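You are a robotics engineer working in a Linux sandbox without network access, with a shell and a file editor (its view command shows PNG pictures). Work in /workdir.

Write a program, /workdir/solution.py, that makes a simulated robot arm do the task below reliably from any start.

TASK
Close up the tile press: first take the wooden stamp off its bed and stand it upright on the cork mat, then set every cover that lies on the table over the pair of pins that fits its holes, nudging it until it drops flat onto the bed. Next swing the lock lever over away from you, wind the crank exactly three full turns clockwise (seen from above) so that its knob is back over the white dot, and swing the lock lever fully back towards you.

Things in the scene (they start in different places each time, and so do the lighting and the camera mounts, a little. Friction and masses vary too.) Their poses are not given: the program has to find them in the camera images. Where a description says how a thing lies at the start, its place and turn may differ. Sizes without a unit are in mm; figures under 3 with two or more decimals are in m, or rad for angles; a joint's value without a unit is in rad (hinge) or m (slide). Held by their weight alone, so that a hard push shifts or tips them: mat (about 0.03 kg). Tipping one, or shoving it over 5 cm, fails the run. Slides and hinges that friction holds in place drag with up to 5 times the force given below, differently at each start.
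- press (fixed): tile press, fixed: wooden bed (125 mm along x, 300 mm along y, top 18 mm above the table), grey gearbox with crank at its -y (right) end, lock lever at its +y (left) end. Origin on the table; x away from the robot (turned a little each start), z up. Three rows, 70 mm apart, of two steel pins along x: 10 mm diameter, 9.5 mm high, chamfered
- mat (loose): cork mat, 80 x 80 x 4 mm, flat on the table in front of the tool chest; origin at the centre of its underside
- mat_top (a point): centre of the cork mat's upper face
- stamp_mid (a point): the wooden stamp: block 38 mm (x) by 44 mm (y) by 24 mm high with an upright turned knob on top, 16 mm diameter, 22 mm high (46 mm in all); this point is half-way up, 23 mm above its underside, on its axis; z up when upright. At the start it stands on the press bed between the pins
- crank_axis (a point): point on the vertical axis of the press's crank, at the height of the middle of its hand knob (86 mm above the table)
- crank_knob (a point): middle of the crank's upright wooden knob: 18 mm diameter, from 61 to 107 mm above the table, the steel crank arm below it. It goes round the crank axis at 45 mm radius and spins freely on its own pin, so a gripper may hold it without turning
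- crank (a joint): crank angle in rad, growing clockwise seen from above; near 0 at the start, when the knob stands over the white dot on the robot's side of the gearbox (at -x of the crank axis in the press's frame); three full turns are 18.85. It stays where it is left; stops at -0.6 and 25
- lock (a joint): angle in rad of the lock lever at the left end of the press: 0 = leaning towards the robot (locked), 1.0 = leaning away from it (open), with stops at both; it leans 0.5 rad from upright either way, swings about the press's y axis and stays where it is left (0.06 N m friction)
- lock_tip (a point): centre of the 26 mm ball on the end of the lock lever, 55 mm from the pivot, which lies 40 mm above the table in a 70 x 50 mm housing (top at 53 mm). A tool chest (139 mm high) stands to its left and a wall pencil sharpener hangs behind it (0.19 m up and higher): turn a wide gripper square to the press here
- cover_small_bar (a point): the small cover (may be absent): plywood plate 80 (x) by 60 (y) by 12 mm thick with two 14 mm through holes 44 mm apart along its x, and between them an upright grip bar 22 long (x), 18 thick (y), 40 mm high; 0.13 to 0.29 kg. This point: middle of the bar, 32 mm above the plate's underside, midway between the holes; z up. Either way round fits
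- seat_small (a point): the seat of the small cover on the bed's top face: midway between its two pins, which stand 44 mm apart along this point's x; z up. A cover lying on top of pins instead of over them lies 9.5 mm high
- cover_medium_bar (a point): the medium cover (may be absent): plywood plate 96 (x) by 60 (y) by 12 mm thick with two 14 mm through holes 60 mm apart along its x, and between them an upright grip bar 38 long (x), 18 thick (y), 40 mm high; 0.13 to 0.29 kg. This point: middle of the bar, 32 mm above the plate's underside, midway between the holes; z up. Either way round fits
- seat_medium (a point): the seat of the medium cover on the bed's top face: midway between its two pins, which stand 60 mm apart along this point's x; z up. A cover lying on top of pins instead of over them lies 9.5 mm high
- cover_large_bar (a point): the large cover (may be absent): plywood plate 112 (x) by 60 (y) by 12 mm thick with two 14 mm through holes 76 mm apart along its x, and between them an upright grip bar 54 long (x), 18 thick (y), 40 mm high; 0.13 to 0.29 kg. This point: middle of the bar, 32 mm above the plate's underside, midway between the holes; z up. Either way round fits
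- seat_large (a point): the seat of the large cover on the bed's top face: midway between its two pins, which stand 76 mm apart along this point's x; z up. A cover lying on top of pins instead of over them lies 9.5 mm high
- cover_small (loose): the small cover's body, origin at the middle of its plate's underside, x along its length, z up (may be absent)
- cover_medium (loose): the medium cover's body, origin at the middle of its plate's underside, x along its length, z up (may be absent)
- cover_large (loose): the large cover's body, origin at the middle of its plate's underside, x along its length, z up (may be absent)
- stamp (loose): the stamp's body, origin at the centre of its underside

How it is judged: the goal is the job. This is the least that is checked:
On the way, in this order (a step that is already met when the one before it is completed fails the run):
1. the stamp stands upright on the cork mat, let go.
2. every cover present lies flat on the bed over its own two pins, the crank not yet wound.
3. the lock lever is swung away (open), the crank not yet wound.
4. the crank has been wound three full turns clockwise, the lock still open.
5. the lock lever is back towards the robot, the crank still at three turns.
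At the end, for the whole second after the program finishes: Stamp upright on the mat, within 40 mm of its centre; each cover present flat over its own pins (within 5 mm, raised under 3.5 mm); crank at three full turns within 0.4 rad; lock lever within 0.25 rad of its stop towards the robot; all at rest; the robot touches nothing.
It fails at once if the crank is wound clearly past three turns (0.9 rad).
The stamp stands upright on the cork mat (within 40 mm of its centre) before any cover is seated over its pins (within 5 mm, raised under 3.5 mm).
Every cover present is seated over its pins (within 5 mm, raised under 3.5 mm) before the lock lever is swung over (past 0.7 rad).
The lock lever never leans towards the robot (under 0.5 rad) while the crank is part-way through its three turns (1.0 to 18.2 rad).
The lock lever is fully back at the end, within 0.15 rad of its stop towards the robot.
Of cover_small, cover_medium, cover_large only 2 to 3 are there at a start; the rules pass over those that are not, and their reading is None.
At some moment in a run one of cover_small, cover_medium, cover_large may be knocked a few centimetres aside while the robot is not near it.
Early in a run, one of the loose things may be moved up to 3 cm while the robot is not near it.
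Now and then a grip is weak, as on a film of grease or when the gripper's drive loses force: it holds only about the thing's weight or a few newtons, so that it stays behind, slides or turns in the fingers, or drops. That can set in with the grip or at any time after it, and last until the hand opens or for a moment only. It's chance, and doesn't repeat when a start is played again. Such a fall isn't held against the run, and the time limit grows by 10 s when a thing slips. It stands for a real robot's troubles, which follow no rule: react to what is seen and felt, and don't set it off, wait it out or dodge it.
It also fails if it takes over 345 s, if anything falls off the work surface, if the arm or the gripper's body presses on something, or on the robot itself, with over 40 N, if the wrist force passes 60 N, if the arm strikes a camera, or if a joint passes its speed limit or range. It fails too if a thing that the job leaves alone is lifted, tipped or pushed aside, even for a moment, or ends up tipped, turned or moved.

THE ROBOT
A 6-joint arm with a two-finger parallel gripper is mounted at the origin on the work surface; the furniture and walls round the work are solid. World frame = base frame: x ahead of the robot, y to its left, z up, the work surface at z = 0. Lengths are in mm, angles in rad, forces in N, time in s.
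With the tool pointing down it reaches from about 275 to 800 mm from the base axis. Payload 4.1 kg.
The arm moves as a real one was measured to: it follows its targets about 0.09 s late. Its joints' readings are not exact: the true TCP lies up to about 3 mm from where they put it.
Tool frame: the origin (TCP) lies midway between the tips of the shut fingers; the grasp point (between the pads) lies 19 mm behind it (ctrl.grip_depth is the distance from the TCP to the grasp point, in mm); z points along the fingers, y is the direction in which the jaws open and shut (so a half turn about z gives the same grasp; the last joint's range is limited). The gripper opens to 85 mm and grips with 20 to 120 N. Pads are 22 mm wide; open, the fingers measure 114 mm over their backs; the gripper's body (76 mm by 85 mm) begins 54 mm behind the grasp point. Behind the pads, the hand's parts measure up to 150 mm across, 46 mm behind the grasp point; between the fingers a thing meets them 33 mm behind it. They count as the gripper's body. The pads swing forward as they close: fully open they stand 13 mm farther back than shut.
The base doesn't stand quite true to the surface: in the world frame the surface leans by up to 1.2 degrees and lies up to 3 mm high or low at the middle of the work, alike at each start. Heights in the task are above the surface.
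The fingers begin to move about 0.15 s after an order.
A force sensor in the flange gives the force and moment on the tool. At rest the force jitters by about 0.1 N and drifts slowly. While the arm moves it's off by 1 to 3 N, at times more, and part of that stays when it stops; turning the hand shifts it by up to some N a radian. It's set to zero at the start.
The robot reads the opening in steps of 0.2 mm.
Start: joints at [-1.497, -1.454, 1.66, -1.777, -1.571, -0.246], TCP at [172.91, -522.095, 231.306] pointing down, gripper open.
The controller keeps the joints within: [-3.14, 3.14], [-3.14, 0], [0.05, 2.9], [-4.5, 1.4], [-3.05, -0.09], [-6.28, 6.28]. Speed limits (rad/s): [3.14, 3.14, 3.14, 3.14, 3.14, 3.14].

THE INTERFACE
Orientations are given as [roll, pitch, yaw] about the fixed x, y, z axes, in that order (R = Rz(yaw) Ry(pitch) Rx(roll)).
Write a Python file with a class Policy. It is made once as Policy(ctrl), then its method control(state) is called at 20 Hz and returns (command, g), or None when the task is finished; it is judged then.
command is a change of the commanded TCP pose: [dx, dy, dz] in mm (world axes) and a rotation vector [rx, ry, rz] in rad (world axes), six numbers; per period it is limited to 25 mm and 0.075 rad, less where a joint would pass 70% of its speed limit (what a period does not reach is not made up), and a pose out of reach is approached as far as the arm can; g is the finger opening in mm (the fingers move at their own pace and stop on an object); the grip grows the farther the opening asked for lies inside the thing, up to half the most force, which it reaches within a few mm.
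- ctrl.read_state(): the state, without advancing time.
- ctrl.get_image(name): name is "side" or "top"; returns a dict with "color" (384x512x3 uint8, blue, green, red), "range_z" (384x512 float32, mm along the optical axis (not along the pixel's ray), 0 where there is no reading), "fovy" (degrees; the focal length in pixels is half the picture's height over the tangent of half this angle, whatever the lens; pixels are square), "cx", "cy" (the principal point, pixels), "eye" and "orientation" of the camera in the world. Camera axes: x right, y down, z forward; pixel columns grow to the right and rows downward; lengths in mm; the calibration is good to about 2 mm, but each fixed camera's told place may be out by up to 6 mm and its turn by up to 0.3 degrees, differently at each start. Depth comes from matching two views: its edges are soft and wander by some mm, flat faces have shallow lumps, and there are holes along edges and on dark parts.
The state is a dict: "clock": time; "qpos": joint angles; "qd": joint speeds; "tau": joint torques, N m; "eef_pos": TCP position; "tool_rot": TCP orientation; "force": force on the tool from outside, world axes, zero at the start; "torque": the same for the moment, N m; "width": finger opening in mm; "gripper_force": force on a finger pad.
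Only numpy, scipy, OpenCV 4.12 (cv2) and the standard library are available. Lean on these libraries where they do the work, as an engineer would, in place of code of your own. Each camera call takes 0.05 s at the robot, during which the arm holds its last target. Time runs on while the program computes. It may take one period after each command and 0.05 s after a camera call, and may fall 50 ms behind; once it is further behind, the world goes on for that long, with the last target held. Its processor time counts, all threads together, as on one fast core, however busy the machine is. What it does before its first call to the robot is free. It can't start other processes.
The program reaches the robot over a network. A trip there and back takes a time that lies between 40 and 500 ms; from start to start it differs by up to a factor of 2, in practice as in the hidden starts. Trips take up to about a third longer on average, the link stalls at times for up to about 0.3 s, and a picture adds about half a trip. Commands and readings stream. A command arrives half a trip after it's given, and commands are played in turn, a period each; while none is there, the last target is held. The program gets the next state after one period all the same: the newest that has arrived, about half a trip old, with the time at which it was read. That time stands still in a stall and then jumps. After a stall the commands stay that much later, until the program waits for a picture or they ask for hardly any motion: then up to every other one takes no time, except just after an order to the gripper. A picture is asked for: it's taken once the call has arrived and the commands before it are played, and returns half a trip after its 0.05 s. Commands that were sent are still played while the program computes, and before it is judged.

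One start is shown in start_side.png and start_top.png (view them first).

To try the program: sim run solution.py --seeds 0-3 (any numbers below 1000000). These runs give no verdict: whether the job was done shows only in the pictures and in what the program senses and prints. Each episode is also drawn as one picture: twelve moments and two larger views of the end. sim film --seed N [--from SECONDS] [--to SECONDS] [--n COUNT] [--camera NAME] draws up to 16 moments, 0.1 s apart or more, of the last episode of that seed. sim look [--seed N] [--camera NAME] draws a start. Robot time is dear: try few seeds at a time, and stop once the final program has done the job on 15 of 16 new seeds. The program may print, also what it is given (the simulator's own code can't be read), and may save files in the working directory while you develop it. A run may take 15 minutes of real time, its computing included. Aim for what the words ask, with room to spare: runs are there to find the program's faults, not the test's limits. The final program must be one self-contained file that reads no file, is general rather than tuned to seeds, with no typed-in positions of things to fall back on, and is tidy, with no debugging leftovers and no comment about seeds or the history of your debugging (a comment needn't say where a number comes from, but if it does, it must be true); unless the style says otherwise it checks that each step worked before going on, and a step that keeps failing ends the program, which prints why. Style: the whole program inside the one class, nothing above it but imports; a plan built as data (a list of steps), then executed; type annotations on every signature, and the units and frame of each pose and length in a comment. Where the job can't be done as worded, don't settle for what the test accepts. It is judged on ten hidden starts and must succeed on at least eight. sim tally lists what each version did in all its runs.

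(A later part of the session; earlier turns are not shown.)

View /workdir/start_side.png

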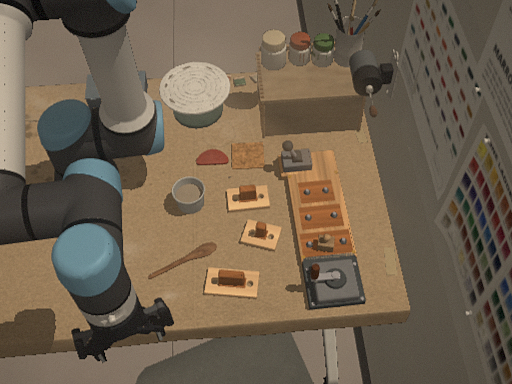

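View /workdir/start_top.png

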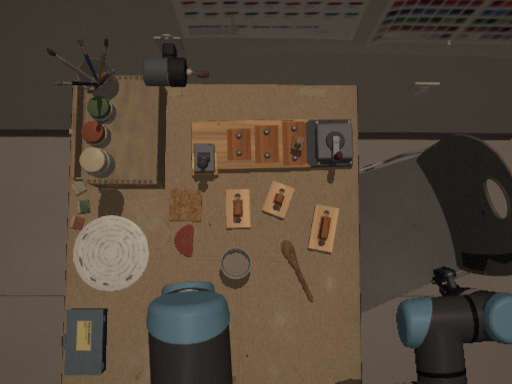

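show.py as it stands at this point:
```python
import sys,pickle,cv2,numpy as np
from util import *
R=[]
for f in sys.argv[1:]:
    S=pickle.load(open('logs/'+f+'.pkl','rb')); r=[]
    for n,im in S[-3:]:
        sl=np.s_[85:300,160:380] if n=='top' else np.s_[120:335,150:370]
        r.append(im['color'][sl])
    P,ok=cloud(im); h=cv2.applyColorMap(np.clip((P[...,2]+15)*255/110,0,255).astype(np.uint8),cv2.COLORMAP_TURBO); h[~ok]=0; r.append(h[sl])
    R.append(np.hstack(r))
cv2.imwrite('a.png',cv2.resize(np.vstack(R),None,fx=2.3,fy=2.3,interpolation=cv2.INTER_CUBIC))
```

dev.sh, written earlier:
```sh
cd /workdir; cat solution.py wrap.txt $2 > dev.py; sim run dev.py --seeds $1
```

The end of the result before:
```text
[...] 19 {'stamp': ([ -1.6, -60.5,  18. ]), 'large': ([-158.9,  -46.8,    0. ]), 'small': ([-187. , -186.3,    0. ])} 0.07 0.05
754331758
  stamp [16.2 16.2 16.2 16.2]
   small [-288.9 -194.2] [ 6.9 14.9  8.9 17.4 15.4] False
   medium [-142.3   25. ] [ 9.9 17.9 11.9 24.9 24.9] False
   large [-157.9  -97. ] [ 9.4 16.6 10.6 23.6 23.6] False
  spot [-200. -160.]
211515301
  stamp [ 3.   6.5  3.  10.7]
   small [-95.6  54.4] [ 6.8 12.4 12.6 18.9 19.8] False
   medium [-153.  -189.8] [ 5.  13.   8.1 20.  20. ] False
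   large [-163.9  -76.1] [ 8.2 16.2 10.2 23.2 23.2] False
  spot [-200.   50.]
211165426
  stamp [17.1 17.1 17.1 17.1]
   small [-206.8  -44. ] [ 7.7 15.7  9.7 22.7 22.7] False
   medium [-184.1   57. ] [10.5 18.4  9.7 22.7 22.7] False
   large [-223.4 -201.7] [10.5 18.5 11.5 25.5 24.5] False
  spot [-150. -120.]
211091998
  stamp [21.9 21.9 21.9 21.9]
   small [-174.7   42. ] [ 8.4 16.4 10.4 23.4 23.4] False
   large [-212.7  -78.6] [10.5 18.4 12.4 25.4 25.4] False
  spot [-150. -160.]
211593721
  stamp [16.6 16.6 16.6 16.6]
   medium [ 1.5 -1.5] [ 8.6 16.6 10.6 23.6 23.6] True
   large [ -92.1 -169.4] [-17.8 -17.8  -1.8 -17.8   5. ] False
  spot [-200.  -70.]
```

```bash
cd /workdir; cat > injA.txt <<'E'
    # drops: stamp over the bed, first cover over the table, second cover over the bed
    def control(s,st):
        r=Policy.ctl0(s,st)
        if r is None: return r
        d=s.__dict__.setdefault('dn',{'k':0,'t':0})
        if s.holding() and d['t']<=0 and s.pose[2]>70:
            x,y=s.on_press(s.pose[:2]-s.shift)
            if (d['k']==0 and x<-45) or (d['k']==1 and 'stamp' in s.felt and -137<x<-133 and abs(y-70)<40) or (d['k']==2 and len(s.felt)==3 and x>-25):
                d['k']+=1; d['t']=6; print('     INJECT drop',d['k'],round(st['clock'],1))
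        d['t']-=1
        return (r[0],r[1]+8) if d['t']>0 else r
    def swing_lock(s,g): raise RuntimeError('test over')
E
cat > injB.txt <<'E'
    def lower_onto_pins(s,name,hold):
        k=s.__dict__.setdefault('nb',[(5.5,0),(0,5),(11,0),(0,0),(0,0),(0,0)]).pop(0); print('     INJECT offset',k)
        s.shift=s.shift+k; r=yield from super().lower_onto_pins(name,hold); s.shift=s.shift-k; return r
    def swing_lock(s,g): raise RuntimeError('test over')
E
cat > injC.txt <<'E'
    def pick(s,thing,grasp,carry):
        k=s.__dict__.setdefault('nb',[8,14,0,0,0,0,0,0,0]).pop(0); print('     INJECT slid',k)
        t=thing.copy(); t[3]+=k
        return (yield from super().pick(t,grasp,carry))
    def control(s,st):
        r=Policy.ctl0(s,st)
        if r is None: return r
        d=s.__dict__.setdefault('dn',{'k':0,'t':0})
        if d['k']==0 and s.crank>8.5: d['k']=1; d['t']=14; print('     INJECT knob',st['clock'])
        d['t']-=1
        return (r[0],60) if d['t']>0 else r
E
sed -i 's/^    def read_scene(s):/    ctl0=control\n    def read_scene(s):/; s/r=super().control(st)/r=Base.control(s,st)/' wrap.txt
for x in A:1 B:4 C:6; do cat solution.py wrap.txt inj${x%:*}.txt > dev${x%:*}.py; sim run dev${x%:*}.py --seeds ${x#*:} > out${x%:*}.txt 2>&1 & done; bash dev.sh 15; wait; cat outA.txt outB.txt outC.txt
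```

```text
seed 15: ran (161.41 s, 2.1 s of it while the program computed)
  peaks (forces smoothed over 0.04 s; joint_speed as a share of its limit): {'wrist_N': 30.81, 'joint_speed': 0.52}
  printed:
    log 872119198
         look 0 mat [-151.8  176.2] sta [ -5.5 -57.   15.   18. ] lar [-142.7 -142.4   75.     0. ] med [-163.8    3.7   25.2    0. ] crank 0.07 lock 0.07
         dist 1 False
         creep [ 0  0 -1] 14.7 of 22 t 5.5-12.7 gf 3.3
         creep [-0.1 -1.   0. ] 13.01 of 22 t 13.1-17.6 gf 2.2
         creep [-1.   0.1  0. ] 6.16 of 22 t 20.4-22.9 gf 2.5
         press [ 528.5 -153.    -0.1] shift [-0.6 -0.8] [ 3.  -4.2] dz -0.6 slope [-0.58, 0.54]
     23.5 s  locate the press by touch: carried out
         look 1 mat [-151.8  176.6] sta [ -5.4 -56.9  15.   18. ] lar [-142.7 -142.2   75.     0. ] med [-163.7    3.7   25.2    0. ] crank 0.07 lock 0.08
         grasp [19. 19. 19. 19.] -> (16.0, 27.0)
         dist 0 False
         creep [ 0  0 -1] 7.69 of 11 t 38.3-42.2 gf 3.7
     42.9 s  stand the stamp on the mat: carried out
         look 2 mat [-151.8  176.4] sta [-152.2  173.4   14.8    4. ] lar [ -92.  -169.3   91.8    0. ] med [-163.8    3.5   25.     0. ] crank 0.09 lock 0.06
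         grasp [ 9.2 17.2 11.2 24.2 24.2] -> (18.0, 24.0)
         dist 0 False
         creep [ 0  0 -1] 11.41 of 18.5 t 57.2-61.8 gf 20.4
     62.5 s  seat the medium cover: carried out
         look 3 mat [-151.8  176.6] sta [-153.   177.5   14.8    4. ] lar [ -92.2 -169.4   91.8    0. ] med [ 1.6 -1.4 -0.3 18. ] crank 0.05 lock 0.07
         grasp [-17.7 -17.7  -1.7 -17.7   5. ] -> (54.0, 39.0)
         dist 9 False
         creep [ 0  0 -1] 11.85 of 18.5 t 77.6-82.6 gf 15.4
     83.3 s  seat the large cover: carried out
         look 4 mat [-151.8  176.3] sta [-153.1  177.3   14.8    4. ] lar [  0.9 -71.5   0.4  18. ] med [ 1.5 -1.4 -0.3 18. ] crank 0.09 lock 0.05
         creep [ 0.9 -0.1 -0.5] 9.49 of 14 t 92.0-95.2 gf 8.4
     97.0 s  open the lock: carried out
         look 5 mat [-151.8  176.6] sta [-153.2  177.6   14.8    4. ] lar [  0.8 -71.5   0.4  18. ] med [ 1.6 -1.3 -0.3 18. ] crank 0.05 lock 1.00
    142.5 s  wind the crank: carried out
         look 6 mat [-151.8  176.6] sta [-153.2  177.4   14.8    4. ] lar [  0.7 -71.4   0.4  18. ] med [ 1.5 -1.4 -0.3 18. ] crank 18.95 lock 1.00
         creep [-0.9  0.1 -0.5] 6.92 of 14 t 151.3-154.9 gf 6.7
    156.7 s  close the lock: carried out
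         look 7 mat [-151.8  176.4] sta [-152.5  173.7   13.5    4. ] lar [  0.7 -71.4   0.4  18. ] med [ 1.7 -1.5 -0.3 18. ] crank 18.92 lock 0.00
    158.7 s  every step is checked and done
seed 15 drawn, picture: /workdir/pics/film_31_15.png
1 run
seed 1: ran (96.27 s, 2.34 s of it while the program computed)
  peaks (forces smoothed over 0.04 s; joint_speed as a share of its limit): {'wrist_N': 27.72, 'joint_speed': 0.62}
  printed:
    log 872138965
         look 0 mat [-151.7  163.4] sta [ -9.1 -40.8  25.9  18. ] med [-130.9  -84.6  -91.7    0. ] sma [-142.2   41.1  -44.2    0. ] crank -0.09 lock 0.09
         dist 0 False
         creep [ 0  0 -1] 14.23 of 22 t 5.4-12.0 gf 4.6
         creep [ 0.1 -1.   0. ] 11.8 of 22 t 12.3-16.4 gf 2.3
         creep [-1.  -0.1  0. ] 7.32 of 22 t 19.1-21.9 gf 3.6
         press [ 558.  -147.2    0.1] shift [ 2.8 -6.4] [ 5.6 -8. ] dz -0.1 slope [-0.5, 0.56]
     22.4 s  locate the press by touch: carried out
         look 1 mat [-151.7  163.4] sta [ -9.1 -40.7  24.7  18. ] med [-131.   -84.6  -91.9    0. ] sma [-142.2   41.2  -44.2    0. ] crank -0.07 lock 0.09
         grasp [13.2 13.2 13.2 13.5] -> (16.0, 27.0)
         dist 5 False
         INJECT drop 1 33.3
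     35.3 s  stand the stamp on the mat: it fell from the fingers
         look 2 mat [-151.7  163.4] sta [-83.5  20.5 -13.7   0. ] med [-159.2  -44.8   73.6    0. ] sma [-142.5   46.9  -44.2    0. ] crank -0.12 lock 0.05
         grasp [5.7 9.7 5.5 8.4] -> (16.0, 27.0)
         dist 2 False
     46.1 s  stand the stamp on the mat: it stayed behind
         look 3 mat [-151.7  163.4] sta [-76.8   1.   -1.    0. ] med [-159.2  -44.7   73.6    0. ] sma [-142.4   46.7  -44.2    0. ] crank -0.10 lock 0.06
         grasp [5.6 9.2 8.2 8.3] -> (16.0, 27.0)
         dist 4 False
     56.4 s  stand the stamp on the mat: it stayed behind
         look 4 mat [-151.7  163.4] sta [-76.9  -8.2  -3.9   0. ] med [-159.1  -44.8   73.6    0. ] sma [-141.9   47.4  -43.7    0. ] crank -0.09 lock 0.07
         grasp [5.6 9.4 8.9 6.4] -> (16.0, 27.0)
         dist 1 False
     66.7 s  stand the stamp on the mat: it stayed behind
         look 5 mat [-151.7  163.4] sta [-76.8 -15.7   0.7   0. ] med [-159.2  -44.7   73.6    0. ] sma [-142.6   46.8  -44.2    0. ] crank -0.10 lock 0.06
         grasp [6.  8.5 7.6 6. ] -> (16.0, 27.0)
         dist 0 False
     77.0 s  stand the stamp on the mat: it stayed behind
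         look 6 mat [-151.6  163.7] med [-159.   -44.8   73.6    0. ] sma [-142.6   46.8  -44.2    0. ] crank -0.07 lock 0.09
         look 7 mat [-151.7  163.4] med [-159.2  -44.8   73.6    0. ] sma [-142.6   46.8  -44.2    0. ] crank -0.10 lock 0.11
         look 8 mat [-151.3  163.3] sta [-76.7 -16.9  -0.7   0. ] med [-159.   -44.8   73.5    0. ] sma [-142.6   46.9  -44.2    0. ] crank -0.09 lock 0.10
         grasp [6.6 8.1 6.8 6.7] -> (16.0, 27.0)
         dist 0 False
     89.6 s  stand the stamp on the mat: it stayed behind
         look 9 mat [-151.7  163.4] med [-159.3  -44.7   73.5    0. ] sma [-142.6   46.9  -43.7    0. ] crank -0.10 lock 0.10
         look 10 mat [-151.7  163.4] sta [-77.1 -16.9  -0.7   0. ] med [-159.   -44.8   73.6    0. ] sma [-142.7   46.8  -44.2    0. ] crank -0.10 lock 0.10
    Stopped at 93 s: could not stand the stamp on the mat in 6 tries.
seed 1 drawn, picture: /workdir/pics/film_29_1.png
1 run
seed 4: ran (156.49 s, 2.12 s of it while the program computed)
  peaks (forces smoothed over 0.04 s; joint_speed as a share of its limit): {'wrist_N': 29.49, 'joint_speed': 0.38}
  printed:
    log 872122015
         look 0 mat [-167.8  167.4] sta [  5.2 -31.1 -86.9  18. ] med [-200.4 -188.6    8.     0. ] lar [-178.9   39.9   -5.7    0. ] sma [-174.3  -71.4  -72.9    0. ] crank -0.03 lock 0.15
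         dist 0 False
         creep [ 0  0 -1] 9.78 of 22 t 5.8-10.7 gf 3.4
         creep [-0.1 -1.   0. ] 11.73 of 22 t 11.1-15.2 gf 2.8
         creep [-1.   0.1  0. ] 4.59 of 22 t 17.9-20.0 gf 3.2
         press [ 545.7 -142.3   -0.1] shift [1.9 0.3] [ 7.2 -1.9] dz 4.3 slope [-0.62, 0.56]
     20.5 s  locate the press by touch: carried out
         look 1 mat [-177.9  182.5] sta [  5.2 -31.1 -86.9  18. ] med [-200.4 -188.8    8.     0. ] lar [-178.9   39.8   -5.7    0. ] sma [-174.4  -71.5  -72.4    0. ] crank 0.02 lock 0.15
         grasp [18.4 18.4 18.4 18.4] -> (16.0, 27.0)
         dist 0 False
         creep [ 0  0 -1] 7.96 of 11 t 35.5-39.6 gf 3.5
     40.3 s  stand the stamp on the mat: carried out
         look 2 mat [-178.1  182.5] sta [-178.4  178.9  -89.6    4. ] med [-200.3 -188.7    8.     0. ] lar [-179.    39.9   -5.7    0. ] sma [-174.3  -71.5  -72.9    0. ] crank -0.03 lock 0.15
         grasp [11.4 19.4 13.2 26.2 26.2] -> (18.0, 24.0)
         dist 0 False
         INJECT offset (5.5, 0)
         creep [ 0  0 -1] 2.28 of 18.5 t 54.8-56.6 gf 20.2
         creep [ 0  0 -1] 2.19 of 18.5 t 57.4-59.0 gf 20.3
         creep [ 0  0 -1] 11.03 of 18.5 t 59.8-64.0 gf 20.1
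     64.7 s  seat the small cover: carried out
         look 3 mat [-178.1  182.5] sta [-178.4  178.8  -89.4    4. ] sma [ 1.9 69.8 -0.8 18. ] med [-200.5 -188.7    8.     0. ] lar [-179.    39.9   -5.7    0. ] crank -0.02 lock 0.16
         grasp [ 8.  15.9  9.9 22.9 22.9] -> (18.0, 24.0)
         dist 2 False
         INJECT offset (0, 5)
         creep [ 0  0 -1] 2.51 of 18.5 t 79.5-81.2 gf 19.9
         creep [ 0  0 -1] 2.4 of 18.5 t 82.0-83.6 gf 20.1
         creep [ 0  0 -1] 2.4 of 18.5 t 84.5-86.1 gf 20.1
         creep [ 0  0 -1] 2.36 of 18.5 t 86.9-88.5 gf 20.2
         creep [ 0  0 -1] 11.65 of 18.5 t 89.4-94.4 gf 20.1
     95.2 s  seat the medium cover: carried out
         look 4 mat [-178.1  182.5] sta [-178.3  182.6   89.2    4. ] sma [ 2.  69.7 -0.8 18. ] lar [-178.7   39.8   -5.7    0. ] med [-0.4  2.2 -0.3 18. ] crank -0.03 lock 0.16
         grasp [ 9.9 17.9 10.6 24.9 23.6] -> (18.0, 24.0)
         dist 0 False
         INJECT offset (11, 0)
         creep [ 0  0 -1] 1.32 of 18.5 t 109.7-110.9 gf 19.9
         creep [ 0  0 -1] 1.32 of 18.5 t 111.7-113.1 gf 19.9
         creep [ 0  0 -1] 1.39 of 18.5 t 113.9-115.1 gf 19.9
         creep [ 0  0 -1] 1.34 of 18.5 t 115.9-117.1 gf 19.8
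         creep [ 0  0 -1] 1.34 of 18.5 t 118.0-119.3 gf 20.0
         creep [ 0  0 -1] 1.29 of 18.5 t 120.2-121.4 gf 19.9
         creep [ 0  0 -1] 3.23 of 18.5 t 122.4-124.2 gf 19.4
         creep [ 0  0 -1] 2.93 of 11 t 129.6-131.5 gf 19.1
    132.2 s  seat the large cover: it stayed on top of the pins and was laid on the table for a fresh grip
         look 5 mat [-177.9  182.5] sta [-178.5  179.3   91.8    4. ] lar [-171.3 -158.5   -0.6    0. ] sma [ 2.1 69.8 -0.8 18. ] med [-0.2  2.  -0.7 18. ] crank 0.00 lock 0.13
         grasp [ 9.9 17.9 11.9 24.9 24.9] -> (18.0, 24.0)
         dist 0 False
         INJECT offset (0, 0)
         creep [ 0  0 -1] 11.42 of 18.5 t 145.3-150.5 gf 20.1
    151.2 s  seat the large cover: carried out
         look 6 mat [-177.9  182.5] sta [-178.7  179.2   91.8    4. ] sma [ 1.9 69.6 -0.8 18. ] lar [  1.1 -70.8  -0.6  18. ] med [-0.1  2.1 -0.7 18. ] crank 0.00 lock 0.12
    Stopped at 154 s: test over.
seed 4 drawn, picture: /workdir/pics/film_30_4.png
1 run
seed 6: ran (224.81 s, 1.94 s of it while the program computed)
  peaks (forces smoothed over 0.04 s; joint_speed as a share of its limit): {'wrist_N': 57.85, 'joint_speed': 0.53}
  printed:
    log 872111877
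         look 0 mat [-160.    65.3] sta [  3.7 -60.2 -29.3  18. ] sma [-166.3  -54.9   55.7    0. ] med [-240.3 -177.7   27.9    0. ] crank 0.00 lock 0.12
         dist 0 False
         creep [ 0  0 -1] 18.79 of 22 t 6.3-16.6 gf 4.0
         creep [-0. -1.  0.] 9.53 of 22 t 16.9-21.2 gf 2.6
         creep [-1.  0.  0.] 11.06 of 22 t 24.0-28.9 gf 4.1
         press [ 555.8 -135.3   -0. ] shift [1.8 0.9] [0.8 1.4] dz -4.7 slope [-0.27, 0.34]
     29.4 s  locate the press by touch: carried out
         look 1 mat [-157.1   90.7] sta [  4.1 -59.9 -31.7  18. ] sma [-154.5    0.4   58.1    0. ] med [-240.2 -177.6   27.9    0. ] crank -0.03 lock 0.11
         grasp [10.5 10.5 10.7 10.5] -> (16.0, 27.0)
         INJECT slid 8
         dist 2 False
         creep [ 0  0 -1] -0.03 of 11 t 44.6-45.5 gf 1.2
     46.3 s  stand the stamp on the mat: carried out
         look 2 mat [-157.1   90.5] sta [-160.4   90.6  -29.3    4. ] sma [-154.4    0.4   58.1    0. ] med [-240.1 -177.7   27.9    0. ] crank -0.03 lock 0.12
         grasp [10.1 17.3 11.3 24.3 24.3] -> (18.0, 24.0)
         INJECT slid 14
         dist 0 False
         creep [ 0  0 -1] -1.47 of 18.5 t 61.3-62.9 gf 17.6
         creep [ 0  0 -1] -1.41 of 18.5 t 63.6-65.2 gf 18.4
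         creep [ 0  0 -1] -1.47 of 18.5 t 66.1-67.7 gf 16.2
         creep [ 0  0 -1] -1.44 of 18.5 t 68.5-70.0 gf 17.1
         creep [ 0  0 -1] -1.44 of 18.5 t 70.9-72.5 gf 17.2
         creep [ 0  0 -1] -0.98 of 18.5 t 73.3-75.0 gf 18.5
         creep [ 0  0 -1] -2.14 of 18.5 t 76.0-77.6 gf 16.5
         creep [ 0  0 -1] -2.64 of 11 t 83.7-85.3 gf 25.9
     86.1 s  seat the small cover: it stayed on top of the pins and was laid on the table for a fresh grip
         look 3 mat [-157.2   90.7] sta [-152.7  106.3  -28.1    4. ] sma [-150.6 -120.7   -0.2    0. ] med [-240.4 -177.9   27.9    0. ] crank -0.03 lock 0.09
         grasp [ 9.5 17.5 11.5 24.5 24.5] -> (18.0, 24.0)
         INJECT slid 0
         dist 0 False
         creep [ 0  0 -1] 12.22 of 18.5 t 102.8-108.9 gf 20.6
    109.8 s  seat the small cover: carried out
         look 4 mat [-157.1   90.7] sta [-157.2  104.5  -28.6    4. ] sma [-1.  68.1  0.6 18. ] med [-240.6 -177.9   27.9    0. ] crank -0.03 lock 0.10
         grasp [ 9.9 17.9 10.9 23.9 23.9] -> (18.0, 24.0)
         INJECT slid 0
         dist 0 False
         creep [ 0  0 -1] 12.47 of 18.5 t 125.0-131.2 gf 20.5
    132.0 s  seat the medium cover: carried out
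         look 5 mat [-157.1   90.7] sta [-157.3  104.5  -29.3    4. ] med [-0.2  0.8 -0.1 18. ] sma [-1.1 67.9  0.1 18. ] crank -0.03 lock 0.10
         creep [ 0.9 -0.  -0.5] 9.75 of 14 t 141.6-145.4 gf 12.7
    147.4 s  open the lock: carried out
         look 6 mat [-157.1   90.7] sta [-152.6  106.4  -28.1    4. ] med [-0.   0.5 -0.1 18. ] sma [-1.1 67.9 -0.2 18. ] crank -0.02 lock 1.00
         INJECT knob 175.0083
    176.7 s  wind the crank: the knob got out of the fingers
         look 7 mat [-157.4   90.7] sta [-153.   106.3  -28.1    4. ] med [ 0.   0.3 -0.5 18. ] sma [-1.1 68.   0.4 18. ] crank 8.94 lock 0.98
    204.9 s  wind the crank: carried out
         look 8 mat [-157.1   90.7] sta [-155.   103.9  -33.9    4. ] med [-0.1 -1.1 -2.1 18. ] sma [-0.9 67.9 -0.5 18. ] crank 18.83 lock 0.97
         creep [-0.9  0.  -0.5] 7.16 of 14 t 213.9-217.9 gf 8.2
    219.8 s  close the lock: carried out
         look 9 mat [-157.1   90.7] sta [-152.8  106.3  -28.1    4. ] med [-0.3 -1.  -1.7 18. ] sma [-1.  68.   0.1 18. ] crank 18.80 lock 0.07
    221.8 s  every step is checked and done
seed 6 drawn, picture: /workdir/pics/film_32_6.png
1 run
```

```bash
cd /workdir; python3 show.py 872138965_2 872138965_5; r(){ awk -v a=$1 -v b=$2 -v n=$3 '$2>a&&$2<b&&NR%n==0' $L; echo; }; L=logs/872111877.txt; r 60 62.5 4; r 62.5 78 12; r 81 85 6; L=logs/872119198.txt; r 31 43 12; echo; for f in logs/*.txt; do echo $f; awk '$7<60 && $11<$7+1.2 && $11>$7+0.05 {printf "%d ",$12}' $f | tr ' ' '\n' | uniq | tr '\n' ' ' | cut -c1-600; echo; done
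```

View /workdir/a.png

```text
- 60.01 558.19 -63.95 75.33 -3.16 17.30 533.45 -63.41 77.13 17.68 14.41 1.92 -4.69 -1.41 2.79
- 60.21 558.19 -63.95 75.33 -3.16 17.30 553.12 -63.82 75.52 17.68 14.41 1.05 -4.62 -1.55 2.81
- 60.43 558.19 -63.95 75.14 -3.16 17.30 558.04 -63.89 75.09 17.68 14.41 0.52 -5.09 -2.68 2.81
- 60.62 558.19 -63.95 70.88 -3.16 17.30 558.08 -63.89 75.16 17.68 14.41 0.56 -4.91 -2.65 2.81
- 60.83 558.19 -63.95 63.35 -3.16 17.30 558.10 -63.91 74.87 17.68 14.41 0.74 -4.76 -2.02 2.81
- 61.02 558.19 -63.95 56.27 -3.16 17.30 558.12 -63.93 71.54 17.68 14.41 1.15 -4.85 -1.98 2.81
- 61.21 558.19 -63.95 53.33 -3.16 17.30 558.09 -63.90 64.97 17.68 14.41 1.21 -5.14 -1.87 2.81
creep 61.42 558.19 -63.95 53.33 -3.16 17.30 558.04 -63.91 57.00 17.68 14.41 0.40 -4.67 -1.37 2.81
creep 61.58 558.19 -63.95 53.33 -3.16 17.30 558.68 -64.08 54.79 17.68 17.69 -6.38 -2.56 24.32 2.81
creep 61.82 558.19 -63.95 53.33 -3.16 17.30 558.90 -64.16 54.80 17.68 17.60 -6.25 -2.57 23.54 2.81
creep 61.98 558.19 -63.95 53.33 -3.16 17.30 558.89 -64.17 54.77 17.68 17.60 -6.33 -2.38 23.33 2.81
creep 62.23 558.19 -63.95 53.33 -3.16 17.30 558.91 -64.17 54.81 17.68 17.60 -6.23 -2.41 23.48 2.81
creep 62.42 558.19 -63.95 53.33 -3.16 17.30 558.92 -64.18 54.83 17.68 17.60 -6.03 -2.44 23.72 2.81

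- 63.02 558.19 -63.95 53.87 -3.16 17.30 558.90 -64.17 54.81 17.68 17.60 -6.09 -2.24 23.45 2.81
creep 63.62 561.19 -64.02 53.32 -3.16 17.30 558.93 -64.16 54.79 17.68 17.62 -6.26 -3.30 23.82 2.81
creep 64.22 561.19 -64.02 53.32 -3.16 17.30 561.26 -64.40 54.71 17.68 18.39 -16.87 -3.55 29.31 2.81
creep 64.81 561.19 -64.02 53.32 -3.16 17.30 561.29 -64.40 54.74 17.68 18.39 -16.92 -3.22 29.21 2.81
- 65.42 561.19 -64.02 53.55 -3.16 17.30 561.28 -64.38 54.71 17.68 18.39 -16.98 -3.45 29.38 2.81
- 66.03 555.19 -63.89 53.35 -3.16 17.30 561.22 -64.37 54.74 17.68 17.91 -12.20 -3.58 25.56 2.81
creep 66.64 555.19 -63.89 53.35 -3.16 17.30 556.72 -64.26 54.82 17.68 16.19 8.95 -5.54 11.69 2.81
creep 67.22 555.19 -63.89 53.35 -3.16 17.30 556.73 -64.23 54.83 17.68 16.19 8.90 -5.51 11.69 2.81
- 67.84 555.19 -63.89 53.88 -3.16 17.30 556.72 -64.25 54.82 17.68 16.19 8.85 -5.45 11.87 2.81
- 68.43 558.26 -60.95 53.35 -3.16 17.30 556.76 -64.07 54.82 17.68 16.34 7.32 -5.18 12.87 2.81
creep 69.01 558.26 -60.95 53.35 -3.16 17.30 558.99 -61.86 54.78 17.68 17.11 -4.08 -8.79 19.15 2.81
creep 69.63 558.26 -60.95 53.35 -3.16 17.30 559.04 -61.82 54.78 17.68 17.11 -4.08 -9.02 19.36 2.81
- 70.18 558.26 -60.95 53.87 -3.16 17.30 559.05 -61.80 54.79 17.68 17.11 -4.06 -8.74 19.51 2.81
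- 70.83 558.13 -66.82 53.31 -3.16 17.30 558.88 -61.71 54.76 17.68 17.52 -7.15 -6.23 22.23 2.81
creep 71.43 558.12 -66.95 53.31 -3.16 17.30 559.24 -66.24 54.74 17.68 17.18 0.83 5.54 19.90 2.80
creep 72.03 558.12 -66.95 53.31 -3.16 17.30 559.25 -66.25 54.74 17.68 17.16 0.78 5.50 19.48 2.80
- 72.64 558.12 -66.95 54.23 -3.16 17.30 559.25 -66.23 54.74 17.68 17.16 0.70 5.29 19.83 2.80
- 73.24 563.67 -64.33 53.30 -3.16 17.30 558.83 -66.27 54.73 17.68 17.95 -7.26 5.63 25.97 2.80
creep 73.83 564.19 -64.09 53.30 -3.16 17.30 563.55 -64.46 54.27 17.68 18.51 -23.85 -3.71 29.62 2.81
creep 74.42 564.19 -64.09 53.30 -3.16 17.30 563.56 -64.48 54.27 17.68 18.49 -24.01 -4.01 29.13 2.81
- 75.03 564.19 -64.09 54.12 -3.16 17.30 563.55 -64.48 54.27 17.68 18.49 -23.73 -3.95 29.15 2.81
- 75.61 557.40 -63.94 53.34 -3.16 17.30 563.66 -64.42 54.38 17.68 18.46 -22.63 -3.22 28.90 2.81
creep 76.23 552.19 -63.82 53.36 -3.16 17.30 555.76 -64.05 55.13 17.68 16.44 19.43 -2.81 10.24 2.81
creep 76.81 552.19 -63.82 53.36 -3.16 17.30 554.98 -64.03 55.52 17.68 16.46 21.73 -2.71 9.69 2.81
creep 77.39 552.19 -63.82 53.36 -3.16 17.30 554.96 -64.01 55.48 17.68 16.46 21.70 -2.86 10.03 2.81

- 81.04 407.75 -213.66 85.15 -3.16 17.30 414.24 -149.11 85.37 17.68 14.95 1.54 -4.57 -2.21 2.51
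- 81.30 404.29 -247.76 84.97 -3.16 17.30 410.47 -186.49 85.18 17.68 14.95 1.40 -4.22 -1.82 2.44
- 81.63 404.00 -250.57 84.95 -3.16 17.30 405.69 -233.33 84.89 17.68 14.95 0.51 -5.44 -2.31 2.35
- 81.93 404.00 -250.57 84.95 -3.16 17.30 403.89 -250.41 84.75 17.68 14.95 0.37 -4.68 -2.37 2.32
- 82.17 404.00 -250.57 78.70 -3.16 17.30 403.92 -250.47 84.80 17.68 14.95 0.80 -4.37 -2.20 2.32
- 82.53 404.00 -250.57 66.88 -3.16 17.30 403.93 -250.49 82.43 17.68 14.95 1.19 -5.08 -2.55 2.32
- 82.81 404.00 -250.57 54.96 -3.16 17.30 403.94 -250.50 73.17 17.68 14.95 0.52 -4.60 -1.74 2.32
- 83.12 404.00 -250.57 43.04 -3.16 17.30 403.93 -250.48 60.91 17.68 14.95 0.96 -4.90 -1.37 2.32
- 83.43 404.00 -250.57 31.45 -3.16 17.30 403.94 -250.49 49.35 17.68 14.95 0.92 -4.98 -1.07 2.32
creep 83.70 404.00 -250.57 26.95 -3.16 17.30 403.93 -250.47 38.74 17.68 14.95 0.74 -5.29 -2.04 2.32
creep 83.99 404.00 -250.57 26.95 -3.16 17.30 405.63 -251.22 31.07 17.68 23.69 -1.60 7.83 46.44 2.32
creep 84.33 404.00 -250.57 26.95 -3.16 17.30 405.90 -251.36 29.59 17.68 25.89 -3.49 10.66 55.70 2.32
creep 84.61 404.00 -250.57 26.95 -3.16 17.30 405.91 -251.34 29.58 17.68 25.88 -3.18 10.71 55.37 2.32
creep 84.91 404.00 -250.57 26.95 -3.16 17.30 405.90 -251.36 29.60 17.68 25.88 -3.32 10.63 55.50 2.32

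- 31.57 521.17 -213.38 43.16 -1.66 15.30 521.13 -213.35 43.10 44.03 0.00 0.11 -0.24 1.29 1.03
- 32.15 521.17 -213.38 43.16 -1.66 15.30 521.20 -213.39 43.18 17.00 0.21 0.77 -0.18 1.77 1.03
- 32.76 521.17 -213.38 67.54 -1.66 15.30 521.09 -213.31 43.44 15.30 1.13 0.49 -0.20 -0.07 1.03
- 33.33 521.17 -213.38 87.16 -1.66 15.30 521.19 -213.38 82.11 15.30 1.13 0.47 -0.04 -0.08 1.03
- 33.93 507.00 -178.32 87.63 -1.66 15.30 520.93 -212.88 87.09 15.30 1.14 0.57 -0.99 -0.48 1.03
- 34.54 474.11 -96.98 88.73 -1.66 15.30 498.80 -157.83 87.95 15.30 1.14 -0.18 0.03 -0.38 1.09
- 35.15 451.50 -55.85 89.34 -1.66 15.30 471.91 -91.50 88.75 15.30 1.14 -0.27 0.24 -0.36 1.18
- 35.76 404.52 17.74 90.50 -1.66 15.30 446.48 -47.95 89.39 15.30 1.14 0.34 -0.18 -0.63 1.25
- 36.20 395.51 31.84 90.72 -1.66 15.30 411.50 6.84 90.29 15.30 1.14 -0.08 -0.38 0.16 1.34
- 36.94 395.51 31.84 80.60 -1.66 15.30 395.47 31.86 90.60 15.30 1.14 0.36 -0.92 0.31 1.39
- 37.56 395.51 31.84 56.78 -1.66 15.30 395.47 31.86 71.75 15.30 1.14 0.95 0.05 -0.02 1.39
- 38.17 395.51 31.84 36.92 -1.66 15.30 395.47 31.87 47.60 15.30 1.14 0.36 -0.49 0.12 1.39
creep 38.77 395.51 31.84 35.76 -1.66 15.30 395.45 31.87 36.66 15.30 1.14 -0.34 0.09 0.37 1.39
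creep 39.37 395.51 31.84 34.62 -1.66 15.30 395.48 31.87 35.52 15.30 1.14 -0.10 0.09 0.87 1.39
creep 39.97 395.51 31.84 32.90 -1.66 15.30 395.46 31.85 33.80 15.30 1.14 0.37 -0.15 0.77 1.39
creep 40.55 395.51 31.84 31.45 -1.66 15.30 395.46 31.85 32.35 15.30 1.14 0.22 -0.91 0.23 1.39
creep 41.14 395.51 31.84 30.20 -1.66 15.30 395.63 31.83 31.10 15.30 1.19 0.50 -0.48 3.56 1.39
creep 41.77 395.51 31.84 28.87 -1.66 15.30 395.63 31.81 29.77 15.30 1.19 0.36 -0.37 3.59 1.39
- 42.37 395.51 31.84 29.03 -1.66 33.30 395.76 31.79 28.82 15.30 9.39 -6.88 1.01 20.18 1.39
- 42.96 395.51 31.84 32.70 -1.66 33.30 395.51 31.86 29.02 33.32 0.00 0.13 0.25 1.00 1.39


logs/211091998.txt
0 21 22 0 20 21 22 0 1 2 3 2 1 2 3 4 5 6 7 8 9 10 11 12 1 6 7 6 7 6 1 6 7 6 5 1 6 5 4 0 1 2 3 4 5 6 7 8 9 5 4 3 2 1 2 3 5 6 7 8 10 11 

logs/211165426.txt
0 1 21 22 0 21 22 0 21 22 0 2 3 2 1 2 3 4 5 6 8 9 10 11 12 8 6 7 6 5 4 5 6 5 6 7 6 5 4 5 6 5 4 5 4 0 1 2 3 4 5 4 3 2 1 2 3 4 5 6 7 8 9 10 3 

logs/211515301.txt
0 21 22 0 9 21 22 0 21 22 0 1 2 3 2 1 2 1 2 3 5 6 8 9 10 12 7 3 6 7 6 5 6 7 6 5 4 5 3 6 5 6 7 6 4 5 6 5 6 7 8 7 6 4 0 1 2 3 4 5 6 7 8 9 5 4 3 2 1 2 3 4 5 6 7 8 9 10 9 

logs/211593721.txt
0 18 21 22 0 

logs/754331758.txt
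0 1 0 18 21 22 0 21 22 0 21 22 0 2 3 2 1 2 3 4 5 6 7 9 10 11 12 7 2 6 5 4 5 6 5 6 5 4 3 4 5 6 5 4 0 1 2 3 4 6 7 8 9 5 4 3 2 1 2 1 2 3 4 3 4 3 2 0 1 2 3 0 

logs/872111877.txt
0 12 14 16 17 16 15 16 17 18 16 15 16 17 18 17 16 15 14 15 16 17 16 15 14 15 16 17 16 15 16 17 18 17 18 17 18 17 16 17 18 17 15 16 15 16 17 16 15 14 16 21 22 23 24 23 25 24 26 25 0 17 18 19 20 0 18 19 18 19 4 3 2 1 2 3 4 5 6 7 9 10 11 12 13 14 15 16 17 18 6 7 6 7 5 6 5 6 5 1 2 3 4 5 6 8 9 10 11 6 4 3 2 3 4 5 6 7 8 9 10 11 

logs/872119198.txt
0 2 18 19 13 14 15 0 2 5 4 3 2 3 4 5 7 8 9 10 12 13 14 9 2 5 6 7 6 7 6 2 6 7 6 0 1 2 3 4 5 6 7 8 9 10 5 4 3 2 3 4 5 6 7 8 9 10 

logs/872122015.txt
0 15 19 18 19 20 19 18 19 20 19 18 19 18 19 0 14 18 19 20 19 18 19 20 19 18 19 20 19 18 19 20 19 18 19 0 18 19 20 19 18 19 20 19 18 19 20 19 18 19 20 19 18 19 20 19 18 19 20 19 18 19 18 19 0 7 18 19 

logs/872138965.txt
1 0 4 7 9 8 5 12 13 12 11 7 30
```

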